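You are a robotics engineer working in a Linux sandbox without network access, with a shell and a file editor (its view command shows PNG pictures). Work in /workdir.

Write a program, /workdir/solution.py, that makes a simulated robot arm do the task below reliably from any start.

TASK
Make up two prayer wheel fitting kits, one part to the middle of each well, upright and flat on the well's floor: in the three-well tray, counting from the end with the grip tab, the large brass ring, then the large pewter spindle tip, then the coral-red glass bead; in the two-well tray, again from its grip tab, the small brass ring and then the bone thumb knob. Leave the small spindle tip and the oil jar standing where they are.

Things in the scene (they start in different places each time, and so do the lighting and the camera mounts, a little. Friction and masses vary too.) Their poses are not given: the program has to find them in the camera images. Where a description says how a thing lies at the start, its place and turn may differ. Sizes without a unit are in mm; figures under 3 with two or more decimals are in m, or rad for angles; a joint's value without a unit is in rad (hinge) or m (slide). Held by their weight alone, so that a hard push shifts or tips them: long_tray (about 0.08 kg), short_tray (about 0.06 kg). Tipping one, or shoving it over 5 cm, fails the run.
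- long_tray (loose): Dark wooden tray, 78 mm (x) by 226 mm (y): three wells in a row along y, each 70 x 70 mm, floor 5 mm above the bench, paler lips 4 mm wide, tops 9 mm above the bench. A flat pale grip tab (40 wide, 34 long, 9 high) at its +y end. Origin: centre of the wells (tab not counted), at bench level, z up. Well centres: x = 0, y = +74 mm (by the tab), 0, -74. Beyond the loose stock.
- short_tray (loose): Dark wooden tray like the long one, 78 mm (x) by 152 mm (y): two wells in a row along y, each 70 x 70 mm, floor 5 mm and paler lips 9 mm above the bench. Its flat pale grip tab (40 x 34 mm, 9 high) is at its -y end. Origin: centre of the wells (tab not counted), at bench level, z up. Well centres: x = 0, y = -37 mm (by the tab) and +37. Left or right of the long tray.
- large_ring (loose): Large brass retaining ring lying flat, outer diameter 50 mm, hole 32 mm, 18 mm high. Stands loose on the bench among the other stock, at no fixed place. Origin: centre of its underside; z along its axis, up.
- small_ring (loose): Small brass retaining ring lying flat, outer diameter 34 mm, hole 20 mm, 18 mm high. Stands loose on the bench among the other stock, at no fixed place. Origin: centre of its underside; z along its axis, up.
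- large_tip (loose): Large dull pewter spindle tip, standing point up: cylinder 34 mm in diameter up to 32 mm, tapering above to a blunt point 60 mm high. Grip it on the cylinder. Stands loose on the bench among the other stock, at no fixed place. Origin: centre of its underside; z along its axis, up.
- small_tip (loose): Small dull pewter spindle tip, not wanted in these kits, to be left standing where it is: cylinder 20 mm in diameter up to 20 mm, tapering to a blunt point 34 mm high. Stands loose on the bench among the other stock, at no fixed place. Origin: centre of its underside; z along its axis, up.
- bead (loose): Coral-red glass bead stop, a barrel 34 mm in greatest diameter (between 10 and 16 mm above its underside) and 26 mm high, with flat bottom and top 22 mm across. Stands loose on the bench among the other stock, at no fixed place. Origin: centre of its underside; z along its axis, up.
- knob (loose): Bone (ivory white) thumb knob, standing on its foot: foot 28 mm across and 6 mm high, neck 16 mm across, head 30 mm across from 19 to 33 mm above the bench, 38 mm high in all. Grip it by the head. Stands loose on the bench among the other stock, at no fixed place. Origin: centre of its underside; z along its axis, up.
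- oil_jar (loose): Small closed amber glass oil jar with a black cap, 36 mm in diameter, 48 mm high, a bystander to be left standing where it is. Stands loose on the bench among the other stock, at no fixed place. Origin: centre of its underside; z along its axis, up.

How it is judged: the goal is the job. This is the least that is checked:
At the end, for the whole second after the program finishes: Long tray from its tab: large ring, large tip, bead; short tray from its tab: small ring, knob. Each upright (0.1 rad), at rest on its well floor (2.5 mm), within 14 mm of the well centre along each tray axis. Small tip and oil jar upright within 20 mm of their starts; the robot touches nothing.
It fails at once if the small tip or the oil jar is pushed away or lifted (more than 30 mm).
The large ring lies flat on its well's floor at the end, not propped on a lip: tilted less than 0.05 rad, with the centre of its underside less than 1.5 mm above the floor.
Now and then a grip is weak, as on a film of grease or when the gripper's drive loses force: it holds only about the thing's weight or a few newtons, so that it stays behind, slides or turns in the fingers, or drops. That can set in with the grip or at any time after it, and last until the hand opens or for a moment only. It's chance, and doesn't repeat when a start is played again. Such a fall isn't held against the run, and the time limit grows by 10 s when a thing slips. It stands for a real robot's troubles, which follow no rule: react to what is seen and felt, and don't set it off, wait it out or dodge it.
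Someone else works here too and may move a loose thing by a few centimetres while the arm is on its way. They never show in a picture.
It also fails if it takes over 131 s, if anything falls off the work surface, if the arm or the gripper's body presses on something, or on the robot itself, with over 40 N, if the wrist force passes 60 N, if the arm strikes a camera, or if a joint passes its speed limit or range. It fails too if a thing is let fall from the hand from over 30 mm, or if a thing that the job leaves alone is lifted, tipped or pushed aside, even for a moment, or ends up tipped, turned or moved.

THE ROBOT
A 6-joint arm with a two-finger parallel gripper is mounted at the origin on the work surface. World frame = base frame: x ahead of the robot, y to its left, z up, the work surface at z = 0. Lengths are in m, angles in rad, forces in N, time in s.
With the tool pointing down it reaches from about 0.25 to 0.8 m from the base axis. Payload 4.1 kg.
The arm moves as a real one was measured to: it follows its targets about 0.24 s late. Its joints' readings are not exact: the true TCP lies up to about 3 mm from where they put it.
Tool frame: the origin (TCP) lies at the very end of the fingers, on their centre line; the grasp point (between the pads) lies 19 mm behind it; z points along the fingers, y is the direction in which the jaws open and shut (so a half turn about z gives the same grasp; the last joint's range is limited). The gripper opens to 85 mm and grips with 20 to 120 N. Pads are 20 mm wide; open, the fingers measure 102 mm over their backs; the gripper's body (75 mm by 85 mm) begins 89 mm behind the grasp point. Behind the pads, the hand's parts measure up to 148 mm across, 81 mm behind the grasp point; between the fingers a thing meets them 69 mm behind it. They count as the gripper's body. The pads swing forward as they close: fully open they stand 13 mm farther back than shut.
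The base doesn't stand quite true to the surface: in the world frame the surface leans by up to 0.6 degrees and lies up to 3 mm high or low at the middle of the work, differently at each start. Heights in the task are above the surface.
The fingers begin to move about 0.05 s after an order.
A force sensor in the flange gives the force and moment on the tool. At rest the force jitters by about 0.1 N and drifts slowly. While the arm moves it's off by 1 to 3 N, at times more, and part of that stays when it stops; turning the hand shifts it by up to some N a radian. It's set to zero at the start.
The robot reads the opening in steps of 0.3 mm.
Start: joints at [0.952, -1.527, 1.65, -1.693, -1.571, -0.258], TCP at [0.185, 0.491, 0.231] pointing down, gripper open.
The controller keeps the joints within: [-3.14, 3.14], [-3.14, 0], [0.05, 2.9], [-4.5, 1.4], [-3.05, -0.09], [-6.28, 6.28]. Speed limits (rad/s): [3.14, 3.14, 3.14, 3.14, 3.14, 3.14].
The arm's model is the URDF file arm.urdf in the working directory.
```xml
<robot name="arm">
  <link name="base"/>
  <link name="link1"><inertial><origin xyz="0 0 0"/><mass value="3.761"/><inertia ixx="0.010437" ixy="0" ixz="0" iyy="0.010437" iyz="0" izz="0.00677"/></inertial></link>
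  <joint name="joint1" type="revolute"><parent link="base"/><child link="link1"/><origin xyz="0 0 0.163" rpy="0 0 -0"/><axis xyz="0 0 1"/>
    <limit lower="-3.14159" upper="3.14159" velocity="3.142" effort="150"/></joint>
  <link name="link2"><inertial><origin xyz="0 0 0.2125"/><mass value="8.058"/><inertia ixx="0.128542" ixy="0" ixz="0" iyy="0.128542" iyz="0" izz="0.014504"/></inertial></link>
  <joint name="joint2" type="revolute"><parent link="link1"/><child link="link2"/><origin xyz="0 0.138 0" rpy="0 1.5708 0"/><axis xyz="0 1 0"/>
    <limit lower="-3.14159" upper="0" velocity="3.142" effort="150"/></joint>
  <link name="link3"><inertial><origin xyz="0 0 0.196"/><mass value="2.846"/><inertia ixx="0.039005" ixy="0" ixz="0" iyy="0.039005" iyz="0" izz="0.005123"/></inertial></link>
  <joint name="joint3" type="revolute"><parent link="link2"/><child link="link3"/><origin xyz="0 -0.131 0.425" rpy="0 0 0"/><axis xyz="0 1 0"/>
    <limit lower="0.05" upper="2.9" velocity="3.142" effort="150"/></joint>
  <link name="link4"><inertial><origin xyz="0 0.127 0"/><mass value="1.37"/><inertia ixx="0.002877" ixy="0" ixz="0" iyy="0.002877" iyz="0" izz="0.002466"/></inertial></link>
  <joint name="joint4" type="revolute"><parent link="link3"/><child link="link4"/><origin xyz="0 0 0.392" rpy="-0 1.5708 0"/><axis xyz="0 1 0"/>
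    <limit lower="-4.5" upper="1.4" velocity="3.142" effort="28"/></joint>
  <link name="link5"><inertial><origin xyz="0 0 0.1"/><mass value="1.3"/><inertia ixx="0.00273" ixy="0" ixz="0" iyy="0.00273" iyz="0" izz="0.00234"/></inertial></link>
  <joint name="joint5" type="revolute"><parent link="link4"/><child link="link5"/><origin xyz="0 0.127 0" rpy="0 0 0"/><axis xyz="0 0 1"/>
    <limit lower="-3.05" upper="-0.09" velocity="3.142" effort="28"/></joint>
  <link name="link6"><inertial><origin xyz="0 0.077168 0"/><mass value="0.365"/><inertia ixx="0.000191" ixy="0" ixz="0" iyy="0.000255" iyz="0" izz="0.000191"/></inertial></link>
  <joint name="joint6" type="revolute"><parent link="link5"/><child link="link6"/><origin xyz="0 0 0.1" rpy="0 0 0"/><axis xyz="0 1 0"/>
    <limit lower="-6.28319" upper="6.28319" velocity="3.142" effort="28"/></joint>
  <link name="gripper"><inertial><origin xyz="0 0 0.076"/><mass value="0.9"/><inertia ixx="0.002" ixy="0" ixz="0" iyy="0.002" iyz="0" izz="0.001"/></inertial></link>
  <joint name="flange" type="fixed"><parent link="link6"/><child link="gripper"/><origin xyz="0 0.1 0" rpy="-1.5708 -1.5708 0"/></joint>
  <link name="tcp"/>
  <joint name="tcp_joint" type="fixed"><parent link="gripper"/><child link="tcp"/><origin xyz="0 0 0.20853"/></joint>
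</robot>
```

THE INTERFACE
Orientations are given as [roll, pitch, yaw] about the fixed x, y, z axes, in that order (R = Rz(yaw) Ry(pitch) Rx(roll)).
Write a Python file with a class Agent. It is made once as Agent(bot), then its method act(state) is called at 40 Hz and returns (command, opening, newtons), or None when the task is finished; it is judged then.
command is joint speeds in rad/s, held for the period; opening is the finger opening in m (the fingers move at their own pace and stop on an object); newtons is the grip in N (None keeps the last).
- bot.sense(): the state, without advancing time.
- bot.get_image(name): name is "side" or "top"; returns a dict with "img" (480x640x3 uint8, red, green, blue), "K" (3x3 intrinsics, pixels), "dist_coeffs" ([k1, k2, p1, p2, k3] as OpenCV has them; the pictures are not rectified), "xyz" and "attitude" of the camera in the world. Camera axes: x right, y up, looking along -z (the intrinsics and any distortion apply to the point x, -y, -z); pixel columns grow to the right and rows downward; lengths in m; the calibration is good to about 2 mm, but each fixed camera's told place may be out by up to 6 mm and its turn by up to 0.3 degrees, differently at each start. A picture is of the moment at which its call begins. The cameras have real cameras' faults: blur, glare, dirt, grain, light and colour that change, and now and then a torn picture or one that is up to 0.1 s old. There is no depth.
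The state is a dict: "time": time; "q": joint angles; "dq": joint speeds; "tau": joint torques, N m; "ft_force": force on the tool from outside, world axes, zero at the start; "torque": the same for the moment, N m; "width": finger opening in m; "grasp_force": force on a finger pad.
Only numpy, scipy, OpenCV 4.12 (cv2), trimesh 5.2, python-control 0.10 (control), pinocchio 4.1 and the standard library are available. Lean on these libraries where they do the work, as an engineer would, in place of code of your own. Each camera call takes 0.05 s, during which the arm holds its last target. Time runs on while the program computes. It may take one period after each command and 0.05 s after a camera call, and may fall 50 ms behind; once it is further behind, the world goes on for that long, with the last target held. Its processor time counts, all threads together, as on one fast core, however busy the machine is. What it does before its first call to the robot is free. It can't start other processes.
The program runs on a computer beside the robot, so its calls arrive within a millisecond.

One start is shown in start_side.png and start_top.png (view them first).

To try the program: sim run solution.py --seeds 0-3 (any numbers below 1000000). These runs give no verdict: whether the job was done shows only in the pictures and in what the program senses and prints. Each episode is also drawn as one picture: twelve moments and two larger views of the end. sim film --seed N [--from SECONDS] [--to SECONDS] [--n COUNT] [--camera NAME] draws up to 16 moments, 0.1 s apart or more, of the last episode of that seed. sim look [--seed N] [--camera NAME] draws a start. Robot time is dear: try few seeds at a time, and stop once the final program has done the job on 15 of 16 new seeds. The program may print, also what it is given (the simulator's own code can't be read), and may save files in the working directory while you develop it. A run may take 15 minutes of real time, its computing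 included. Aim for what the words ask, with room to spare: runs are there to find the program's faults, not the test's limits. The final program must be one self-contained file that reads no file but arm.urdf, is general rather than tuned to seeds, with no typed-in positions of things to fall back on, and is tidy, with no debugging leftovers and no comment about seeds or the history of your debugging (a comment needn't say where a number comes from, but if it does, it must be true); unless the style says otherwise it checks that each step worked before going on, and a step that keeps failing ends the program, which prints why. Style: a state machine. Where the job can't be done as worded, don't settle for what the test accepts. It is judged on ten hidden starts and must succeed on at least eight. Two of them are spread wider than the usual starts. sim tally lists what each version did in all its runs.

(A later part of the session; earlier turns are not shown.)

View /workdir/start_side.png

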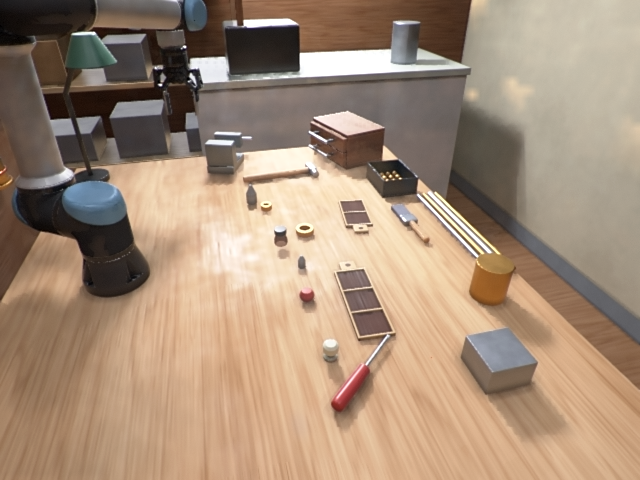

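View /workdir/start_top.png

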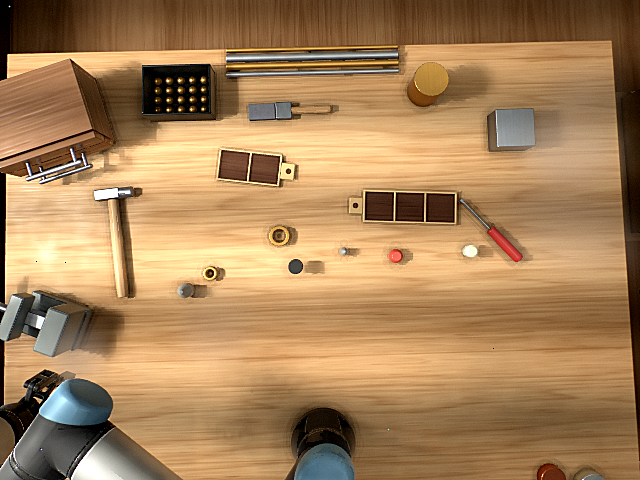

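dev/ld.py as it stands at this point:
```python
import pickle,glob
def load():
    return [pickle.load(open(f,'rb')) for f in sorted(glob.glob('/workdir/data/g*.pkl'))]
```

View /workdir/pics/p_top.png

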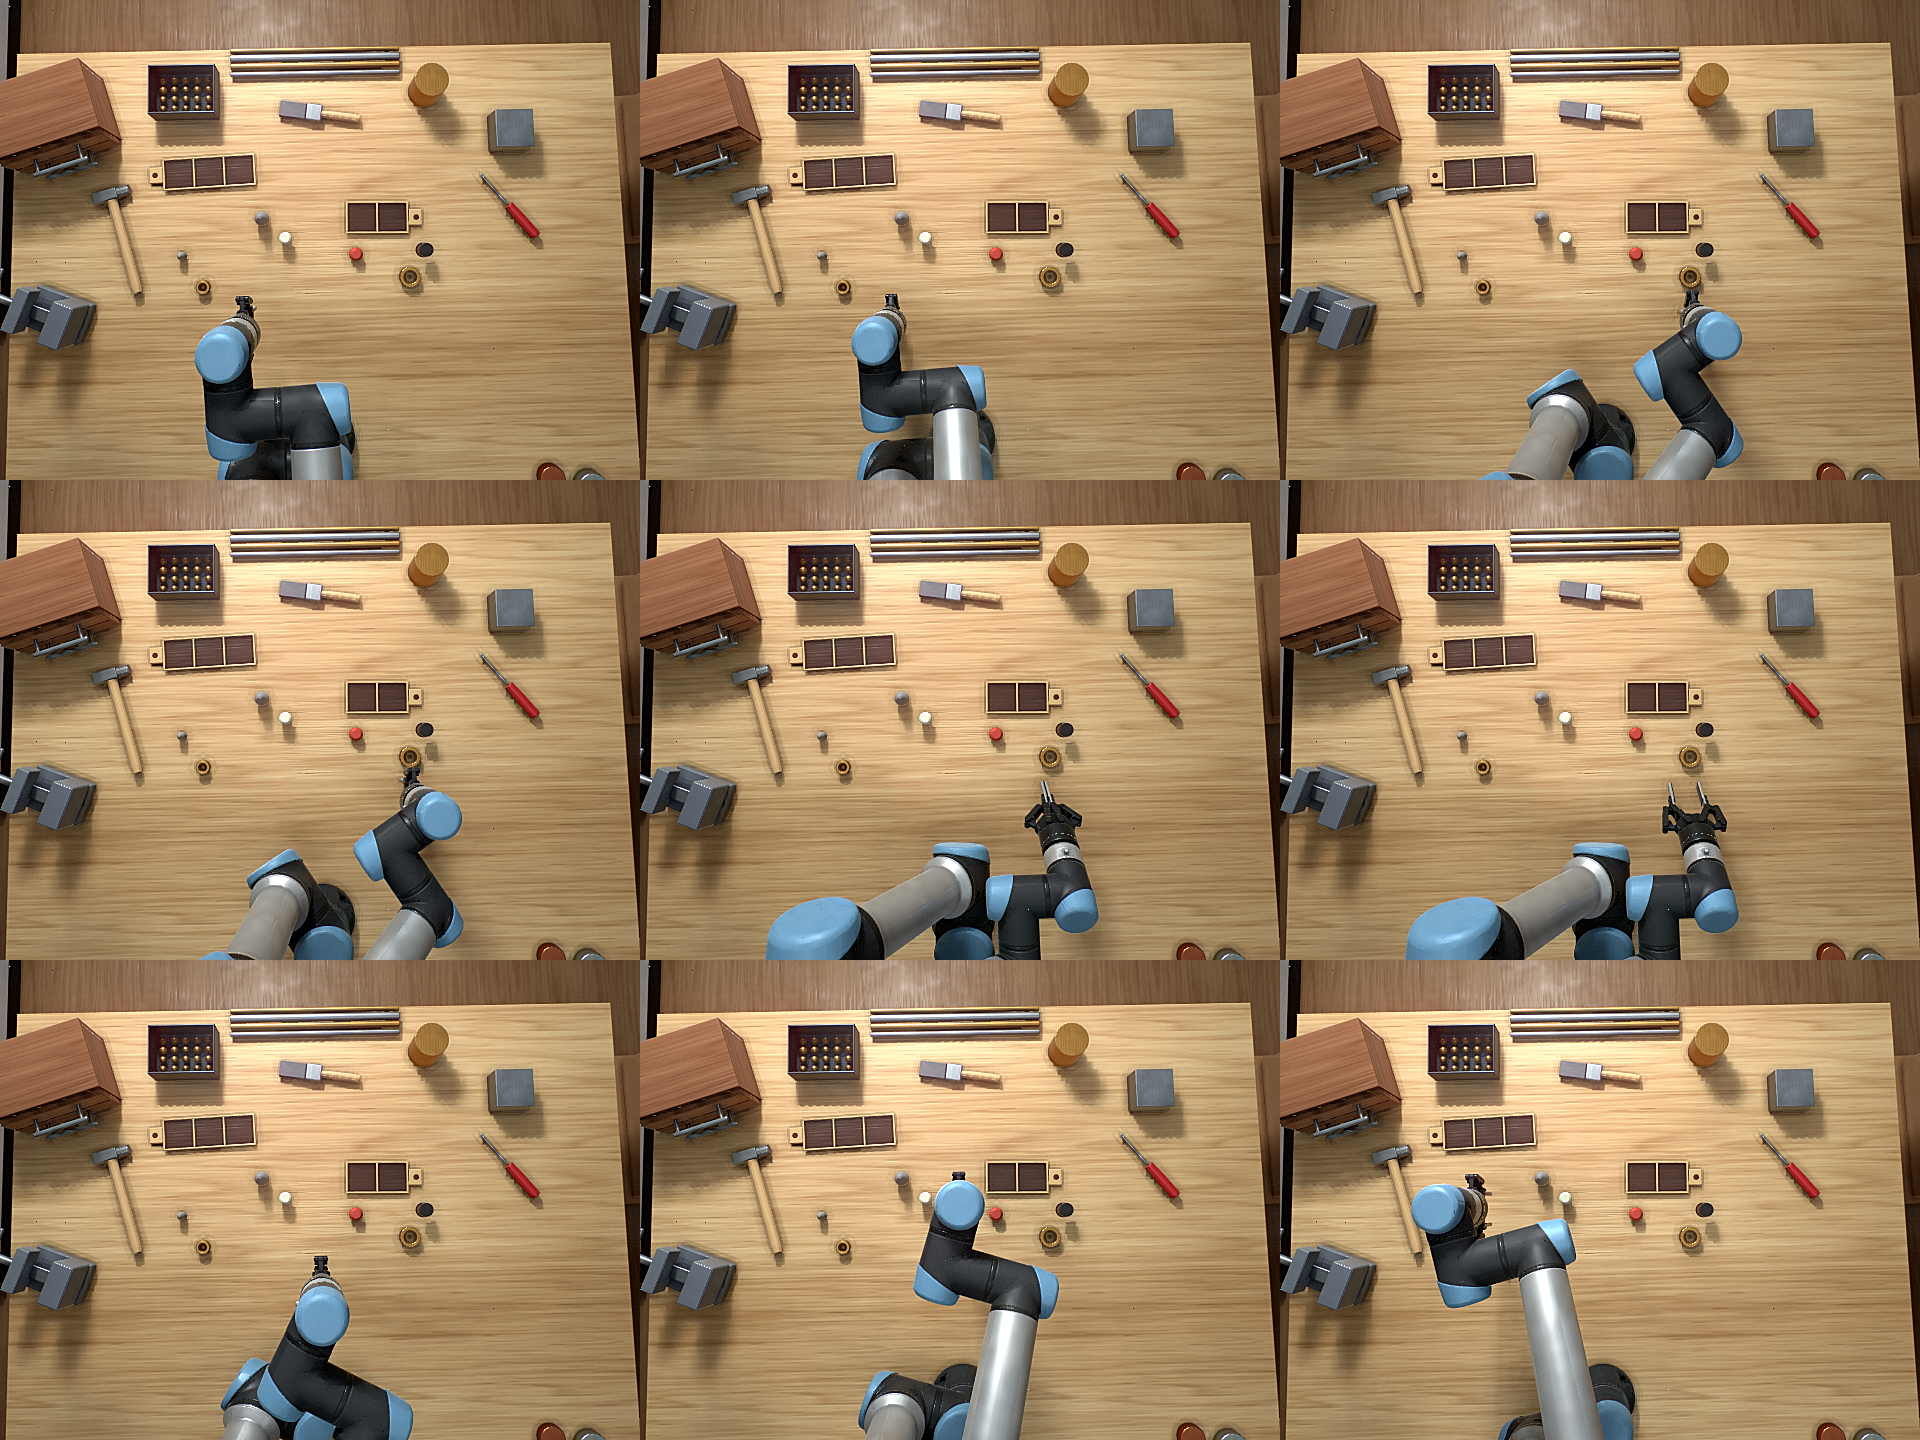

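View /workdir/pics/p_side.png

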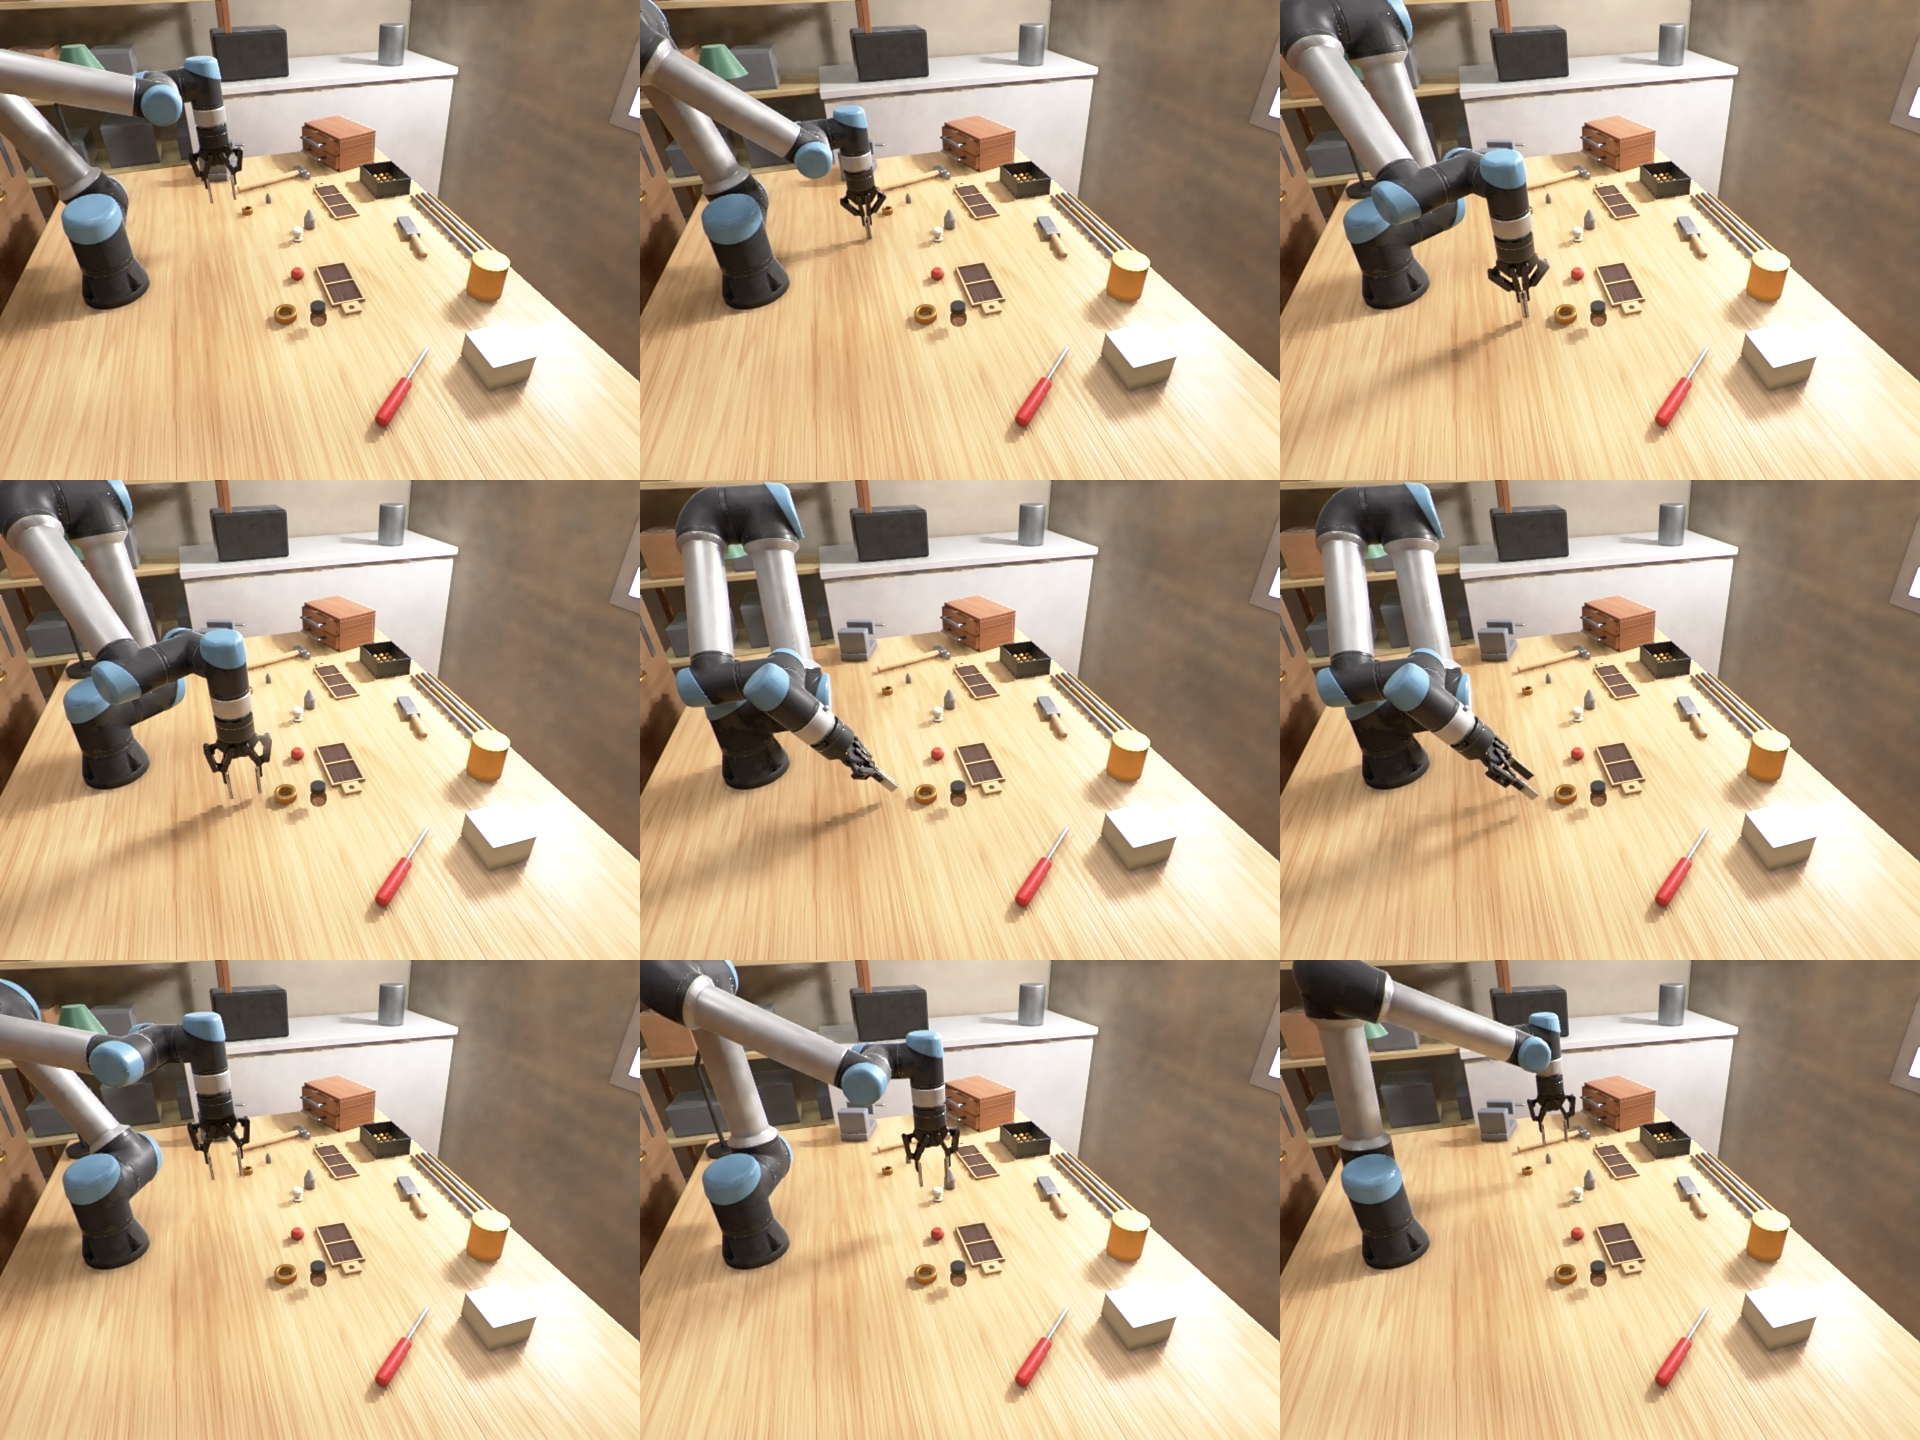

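```bash
cd /workdir; cat > dev/z3.py <<'E'
import pickle,numpy as np,cv2
from scipy.spatial.transform import Rotation as Rot
from ld import load
log,im=pickle.load(open('/workdir/data/probe.pkl','rb'))
def proj(f,P):
    R=np.diag([1,-1,-1.])@Rot.from_euler('xyz',f['attitude']).as_matrix().T
    return cv2.projectPoints(np.array(P,float),cv2.Rodrigues(R)[0],-R@np.array(f['xyz']),np.array(f['K']),np.array(f['dist_coeffs']))[0][:,0]
out=[]
for k,c in [('tilt','top'),('tilto','top'),('tilt','side'),('tilto','side'),('t2','side'),('t2h','side')]:
    f=im[k][0][c];p,R=im[k][1]
    u=proj(f,[p])[0].astype(int); o=u-([40,15] if c=='top' else [48,68]); S=7
    a=cv2.resize(f['img'][o[1]:o[1]+80,o[0]:o[0]+90,::-1],None,fx=S,fy=S,interpolation=cv2.INTER_CUBIC)
    P=[p+R@[0,y,z] for y in np.arange(-.08,.081,.02) for z in np.arange(0,-.101,-.02)]
    for v in proj(f,P): cv2.circle(a,tuple(((v-o+.5)*S).astype(int)),2,(0,255,0),-1)
    out.append(a)
cv2.imwrite('/workdir/pics/z.png',np.vstack([np.hstack(out[:3]),np.hstack(out[3:])]))
D=load()
cv2.imwrite('/workdir/pics/z2.png',np.vstack([np.hstack([f[c]['img'][100:340,120:520,::-1] for f in D[k]]) for k,c in((11,'top'),(11,'side'),(14,'top'),(19,'top'))]))
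E
python3 dev/z3.py
```

View /workdir/pics/z.png

View /workdir/pics/z2.png

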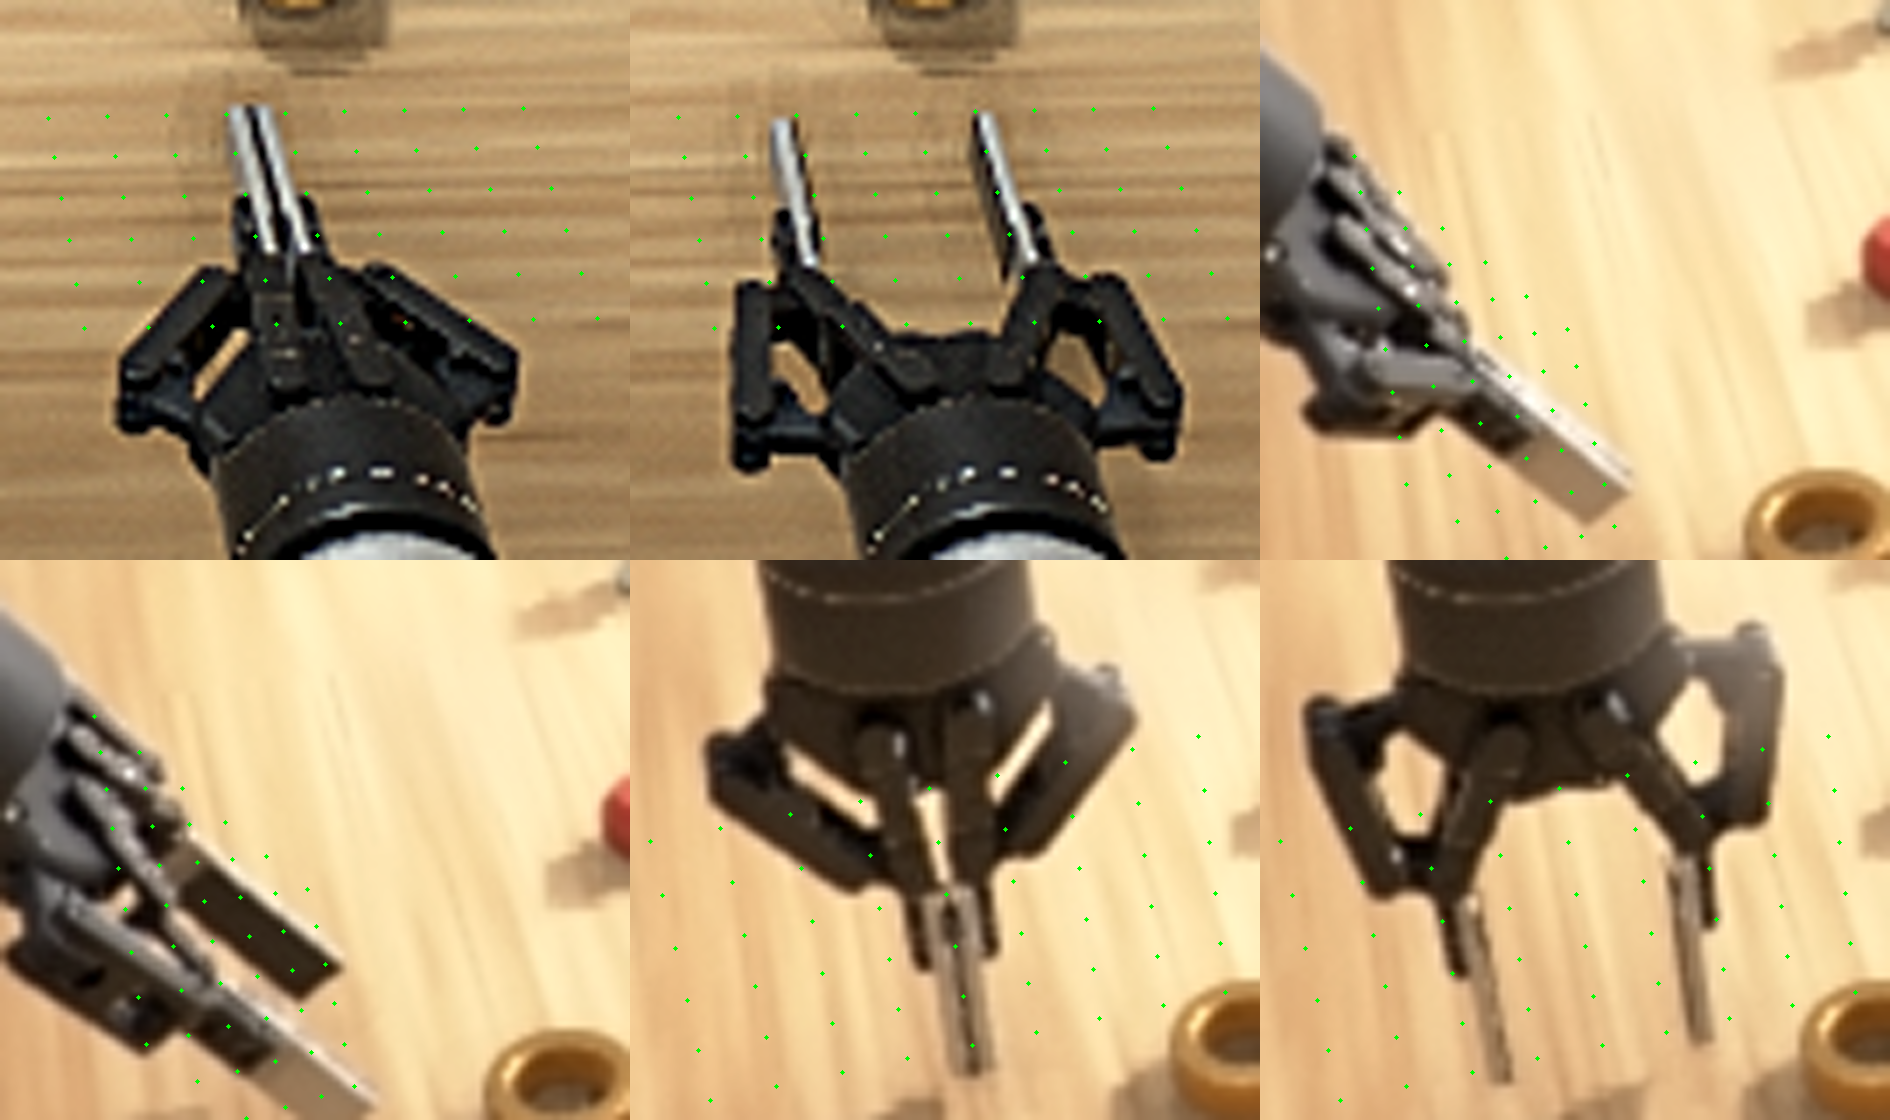

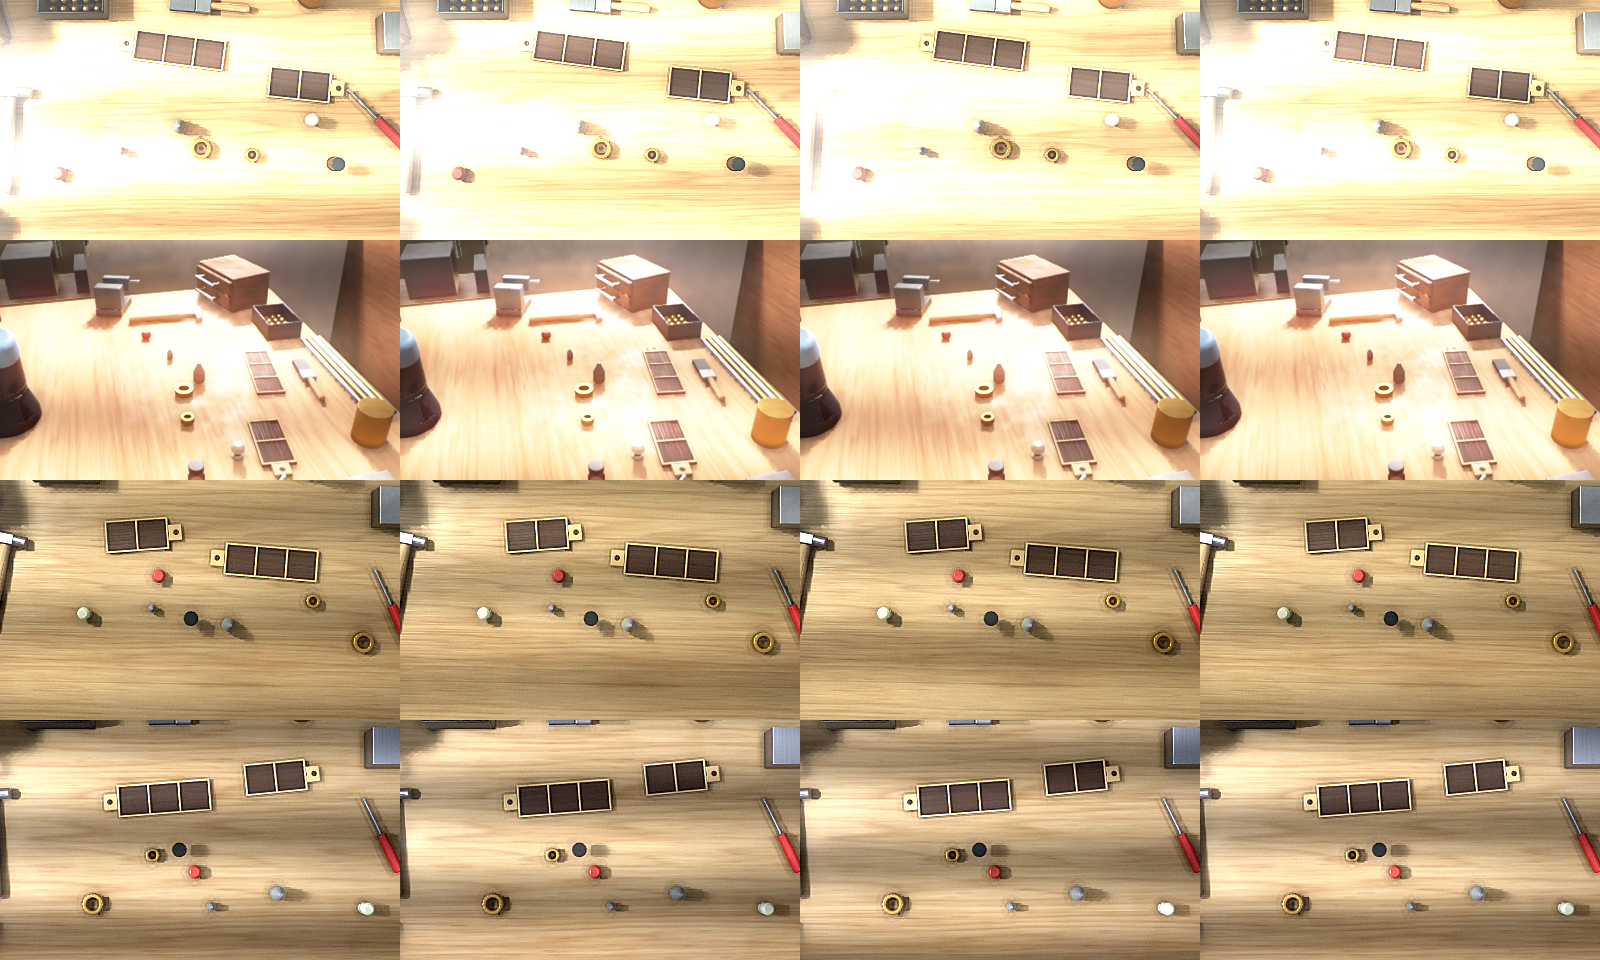

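```bash
cd /workdir; cat > dev/vis.py <<'E'
import itertools
from dataclasses import dataclass, field

import cv2
import numpy as np
from scipy.optimize import least_squares
from scipy.spatial.transform import Rotation

cv2.setNumThreads(1)
MM = 1e-3
AREA = np.array([[0.22, -0.46], [0.82, 0.46]])


def turned(*profile):
    """Points on a convex solid of revolution, from (diameter, height) pairs in mm."""
    a = np.linspace(0, 2 * np.pi, 24, endpoint=False)
    return MM * np.vstack([np.c_[d / 2 * np.cos(a), d / 2 * np.sin(a), np.full(a.size, z)] for d, z in profile])


def box(xs, ys, zs):
    return MM * np.array(list(itertools.product(xs, ys, zs)), float)


def rot_z(a):
    return Rotation.from_euler("z", a).as_matrix()


@dataclass(eq=False)
class Shape:
    colour: str
    solids: list
    holes: list = field(default_factory=list)


PARTS = {
    "large_ring": Shape("brass", [turned((50, 0), (50, 18))], [turned((32, 18))]),
    "small_ring": Shape("brass", [turned((34, 0), (34, 18))], [turned((20, 18))]),
    "large_tip": Shape("pewter", [turned((34, 0), (34, 32), (6, 60))]),
    "small_tip": Shape("pewter", [turned((20, 0), (20, 20), (4, 34))]),
    "bead": Shape("red", [turned((22, 0), (34, 10), (34, 16), (22, 26))]),
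    "knob": Shape("ivory", [turned((28, 0), (28, 6)), turned((16, 6), (16, 19)), turned((16, 14), (30, 19), (30, 33), (20, 38))]),
    "oil_jar": Shape("black", [turned((36, 36), (36, 48))]),
}
def tray(ys,tab):
    return Shape("dark",[box((-35,35),(y-35,y+35),(9,)) for y in ys]+[turned((12,9))+[0,tab*MM,0]])
TRAYS={"long_tray":tray((74,0,-74),131),"short_tray":tray((-37,37),-94)}


class Camera:
    def __init__(self, shot):
        self.K = np.array(shot["K"], float)
        self.dist = np.array(shot["dist_coeffs"], float)
        self.told_xyz = np.array(shot["xyz"], float)
        self.told_turn = Rotation.from_euler("xyz", shot["attitude"]) * Rotation.from_euler("x", np.pi)
        self.correct(np.zeros(6))

    def correct(self, error):
        to_camera = (Rotation.from_rotvec(error[3:]) * self.told_turn).inv()
        self.rvec, self.tvec = to_camera.as_rotvec(), -to_camera.apply(self.told_xyz + error[:3])

    def project(self, points):
        return cv2.projectPoints(np.reshape(points, (-1, 3)), self.rvec, self.tvec, self.K, self.dist)[0][:, 0]


def ramp(x, lo, hi):
    return np.clip((x - lo) / (hi - lo), 0, 1)


def broad_median(img):
    small = cv2.resize(img, None, fx=0.25, fy=0.25, interpolation=cv2.INTER_AREA)
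    small = cv2.blur(cv2.medianBlur(np.clip(small, 0, 255).astype(np.uint8), 23).astype(np.float32), (5, 5))
    return cv2.resize(small, img.shape[1::-1])


class View:
    def __init__(self, camera, frames):
        self.camera = camera
        img = np.mean(frames, axis=0, dtype=np.float32)
        self.img=img
        r, g, b = cv2.split(cv2.GaussianBlur(img, (0, 0), 0.7) / (broad_median(img) + 1))
        light = (r + g + b) / 3
        red, blue = (r - g) / (light + 0.2), (b - (r + g) / 2) / (light + 0.2)
        self.lab=np.dstack([light,red,blue])
        stack = cv2.merge([light, 1.5 * red, 1.5 * blue])
        gx, gy = cv2.Sobel(stack, -1, 1, 0, scale=1 / 8), cv2.Sobel(stack, -1, 0, 1, scale=1 / 8)
        total = lambda a: cv2.transform(a, np.ones((1, 3)))
        xx, yy, xy = total(gx * gx), total(gy * gy), total(gx * gy)
        strength = np.sqrt(xx + yy)
        grain = broad_median(1000 * strength) / 1000
        norm = (strength + 1e-6) * (strength + 2 * grain + 0.015)
        self.edges = [(xx - yy) / norm, 2 * xy / norm]
        grey = ramp(blue - red, 0.06, 0.22)
        self.colours = {
            "brass": ramp(-blue - 0.5*np.abs(red), 0.04, 0.22),
            "pewter": grey * ramp(light, 0.25, 0.4) * ramp(light, 1.25, 0.95),
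            "ivory": grey * ramp(light, 0.85, 1.1),
            "red": ramp(red, 0.1, 0.5),
            "black": ramp(light, 0.7, 0.3) * ramp(red, 0.15, 0),
            "dark": ramp(light, 0.9, 0.5),
        }

    def match(self, shape, turn, origin, places):
        """How well the shape fits when moved from origin to each of places."""
        polygons = [self.camera.project(s @ turn.T + origin) for s in shape.solids + shape.holes]
        corners = np.vstack(polygons)
        corner = np.floor(corners.min(0)).astype(int) - 4
        size = np.ceil(corners.max(0)).astype(int) + 5 - corner
        fine = np.zeros(4 * size[::-1], np.uint8)
        for i, polygon in enumerate(polygons):
            hull = cv2.convexHull(np.round(((polygon - corner) * 4 + 1.5) * 16).astype(np.int32))
            cv2.fillConvexPoly(fine, hull, 255 * (i < len(shape.solids)), shift=4)
        mask = cv2.resize(fine, size, interpolation=cv2.INTER_AREA).astype(np.float32) / 255
        gx, gy = cv2.Sobel(mask, -1, 1, 0), cv2.Sobel(mask, -1, 0, 1)
        g = np.hypot(gx, gy) + 1e-6
        rim = cv2.dilate(mask, cv2.getStructuringElement(cv2.MORPH_ELLIPSE, (7, 7))) - mask
        kernels = [(gx * gx - gy * gy) / (g * g.sum()), 2 * gx * gy / (g * g.sum()), mask / mask.sum() - rim / rim.sum()]
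        middle = np.mean(shape.solids[0], 0) @ turn.T
        at = corner + self.camera.project(places + middle) - self.camera.project(origin + middle)
        lo = np.floor(at.min(0)).astype(int) - 2
        span = np.ceil(at.max(0)).astype(int) + 3 - lo + size
        centre = tuple(lo + (span - 1) / 2)
        at = (at - lo).astype(np.float32)
        out=[]
        for layer, kernel in zip(self.edges + [self.colours[shape.colour]], kernels):
            fit=cv2.matchTemplate(cv2.getRectSubPix(layer, span, centre), kernel, cv2.TM_CCORR)
            out.append(cv2.remap(fit, at[None, :, 0], at[None, :, 1], cv2.INTER_CUBIC)[0])
        return np.array([out[0]+out[1],out[2]])

def grid(c,reach,step):
    n=np.round(np.broadcast_to(reach,2)/step).astype(int)
    g=np.mgrid[-n[0]:n[0]+1,-n[1]:n[1]+1].reshape(2,-1).T*step+c[:2]
    return np.c_[g,np.zeros(len(g))]
def search(views,shape,yaw,c,reach,step):
    P=grid(np.array(c),reach,step)
    S=np.array([v.match(shape,rot_z(yaw),np.r_[c[:2],0],P) for v in views])
    t=S.sum(1).mean(0)/2
    i=t.argmax()
    return t[i],P[i],S[...,i]
E
cat > dev/t1.py <<'E'
from vis import *
from ld import load
import time,pickle
D=load(); res=[]; ims=[]
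for k,d in enumerate(D):
    t0=time.process_time()
    V=[View(Camera(d[0][c]),[f[c]['img'] for f in d]) for c in('top','side')]
    t1=time.process_time()
    R={}
    for n,s in PARTS.items():
        c=[]
        for x in np.arange(.3,.8,.15):
            for y in np.arange(-.375,.4,.15):
                c.append(search(V[:1],s,0,[x,y],.075,.003))
        c.sort(key=lambda a:-a[0])
        o=[]
        for a in c[:4]:
            A=search(V[:1],s,0,a[1],.005,.001);B=search(V[1:],s,0,a[1],.02,.001)
            o.append((A[0]+B[0],A,B))
        o.sort(key=lambda a:-a[0]); R[n]=o
    print(k,round(t1-t0,2),round(time.process_time()-t1,2),' | '.join(f"{n[:7]} {o[0][1][0]:.2f} {o[0][2][0]:.2f}" for n,o in R.items()))
    row=[]
    for vi in (0,1):
      for n,o in R.items():
        u=V[vi].camera.project(o[0][1+vi][1]+[0,0,.02])[0]
        row.append(cv2.resize(cv2.getRectSubPix(V[vi].img,(34,34),tuple(u)),(68,68))[...,::-1])
    ims.append(np.hstack(row)); res.append(R)
cv2.imwrite('/workdir/pics/z.png',np.hstack([np.vstack(ims[:12]),np.vstack(ims[12:])]))
pickle.dump(res,open('/workdir/data/r1.pk','wb'))
E
python3 dev/t1.py
```

View /workdir/pics/z.png

```text
0 0.03 0.2 large_r 0.64 0.55 | small_r 0.60 0.55 | large_t 0.55 0.41 | small_t 0.39 0.47 | bead 0.83 0.73 | knob 0.71 0.41 | oil_jar 0.69 0.45
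1 0.02 0.2 large_r 0.57 0.47 | small_r 0.41 0.50 | large_t 0.62 0.50 | small_t 0.72 0.42 | bead 0.50 0.60 | knob 0.80 0.39 | oil_jar 0.36 0.26
2 0.02 0.2 large_r 0.42 0.54 | small_r 0.65 0.43 | large_t 0.79 0.28 | small_t 0.71 0.28 | bead 0.72 0.71 | knob 0.74 0.13 | oil_jar 0.64 0.31
3 0.02 0.2 large_r 0.49 0.45 | small_r 0.57 0.50 | large_t 0.62 0.43 | small_t 0.38 0.24 | bead 0.81 0.49 | knob 0.45 0.32 | oil_jar 0.74 0.25
4 0.02 0.2 large_r 0.62 0.45 | small_r 0.61 0.45 | large_t 0.58 0.30 | small_t 0.61 0.30 | bead 0.76 0.55 | knob 0.45 0.26 | oil_jar 0.67 0.30
5 0.02 0.2 large_r 0.62 0.51 | small_r 0.61 0.49 | large_t 0.52 0.14 | small_t 0.60 0.29 | bead 0.81 0.69 | knob 0.55 0.24 | oil_jar 0.51 0.19
6 0.02 0.2 large_r 0.62 0.59 | small_r 0.59 0.62 | large_t 0.58 0.44 | small_t 0.49 0.30 | bead 0.81 0.73 | knob 0.59 0.31 | oil_jar 0.67 0.45
7 0.02 0.2 large_r 0.56 0.42 | small_r 0.60 0.42 | large_t 0.60 0.31 | small_t 0.67 0.25 | bead 0.82 0.61 | knob 0.77 0.38 | oil_jar 0.70 0.24
8 0.02 0.2 large_r 0.64 0.49 | small_r 0.67 0.55 | large_t 0.67 0.39 | small_t 0.58 0.33 | bead 0.84 0.62 | knob 0.80 0.30 | oil_jar 0.65 0.31
9 0.02 0.2 large_r 0.58 0.41 | small_r 0.53 0.43 | large_t 0.54 0.34 | small_t 0.35 0.25 | bead 0.70 0.49 | knob 0.38 0.26 | oil_jar 0.50 0.31
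10 0.02 0.2 large_r 0.58 0.43 | small_r 0.41 0.40 | large_t 0.69 0.45 | small_t 0.67 0.46 | bead 0.78 0.49 | knob 0.78 0.37 | oil_jar 0.60 0.28
11 0.02 0.2 large_r 0.61 0.42 | small_r 0.58 0.43 | large_t 0.62 0.34 | small_t 0.44 0.15 | bead 0.38 0.64 | knob 0.68 0.19 | oil_jar 0.45 0.16
12 0.02 0.21 large_r 0.56 0.52 | small_r 0.55 0.52 | large_t 0.59 0.44 | small_t 0.47 0.41 | bead 0.80 0.69 | knob 0.67 0.40 | oil_jar 0.60 0.36
13 0.02 0.2 large_r 0.64 0.49 | small_r 0.63 0.52 | large_t 0.70 0.32 | small_t 0.68 0.31 | bead 0.69 0.66 | knob 0.62 0.25 | oil_jar 0.68 0.32
14 0.02 0.21 large_r 0.61 0.47 | small_r 0.65 0.44 | large_t 0.63 0.32 | small_t 0.54 0.21 | bead 0.82 0.51 | knob 0.62 0.18 | oil_jar 0.70 0.31
15 0.02 0.21 large_r 0.68 0.56 | small_r 0.32 0.39 | large_t 0.73 0.29 | small_t 0.57 0.32 | bead 0.82 0.70 | knob 0.77 0.33 | oil_jar 0.62 0.35
16 0.02 0.21 large_r 0.52 0.53 | small_r 0.38 0.52 | large_t 0.63 0.39 | small_t 0.58 0.32 | bead 0.80 0.70 | knob 0.76 0.33 | oil_jar 0.54 0.38
17 0.02 0.21 large_r 0.65 0.53 | small_r 0.46 0.47 | large_t 0.71 0.51 | small_t 0.71 0.44 | bead 0.85 0.71 | knob 0.62 0.27 | oil_jar 0.62 0.18
18 0.02 0.21 large_r 0.64 0.46 | small_r 0.60 0.47 | large_t 0.67 0.46 | small_t 0.60 0.26 | bead 0.82 0.65 | knob 0.80 0.33 | oil_jar 0.73 0.22
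19 0.02 0.21 large_r 0.61 0.46 | small_r 0.62 0.35 | large_t 0.65 0.38 | small_t 0.61 0.32 | bead 0.82 0.56 | knob 0.82 0.39 | oil_jar 0.73 0.17
20 0.02 0.21 large_r 0.59 0.42 | small_r 0.47 0.40 | large_t 0.65 0.36 | small_t 0.37 0.26 | bead 0.62 0.55 | knob 0.76 0.30 | oil_jar 0.56 0.31
21 0.02 0.21 large_r 0.64 0.43 | small_r 0.64 0.31 | large_t 0.58 0.19 | small_t 0.64 0.31 | bead 0.85 0.54 | knob 0.79 0.29 | oil_jar 0.67 0.24
22 0.02 0.21 large_r 0.61 0.47 | small_r 0.56 0.46 | large_t 0.61 0.37 | small_t 0.37 0.30 | bead 0.85 0.72 | knob 0.80 0.37 | oil_jar 0.45 0.22
23 0.02 0.21 large_r 0.64 0.58 | small_r 0.66 0.62 | large_t 0.63 0.41 | small_t 0.58 0.35 | bead 0.81 0.67 | knob 0.70 0.34 | oil_jar 0.65 0.35
[ WARN:0@5.696] global loadsave.cpp:1063 imwrite_ Unsupported depth image for selected encoder is fallbacked to CV_8U.
```

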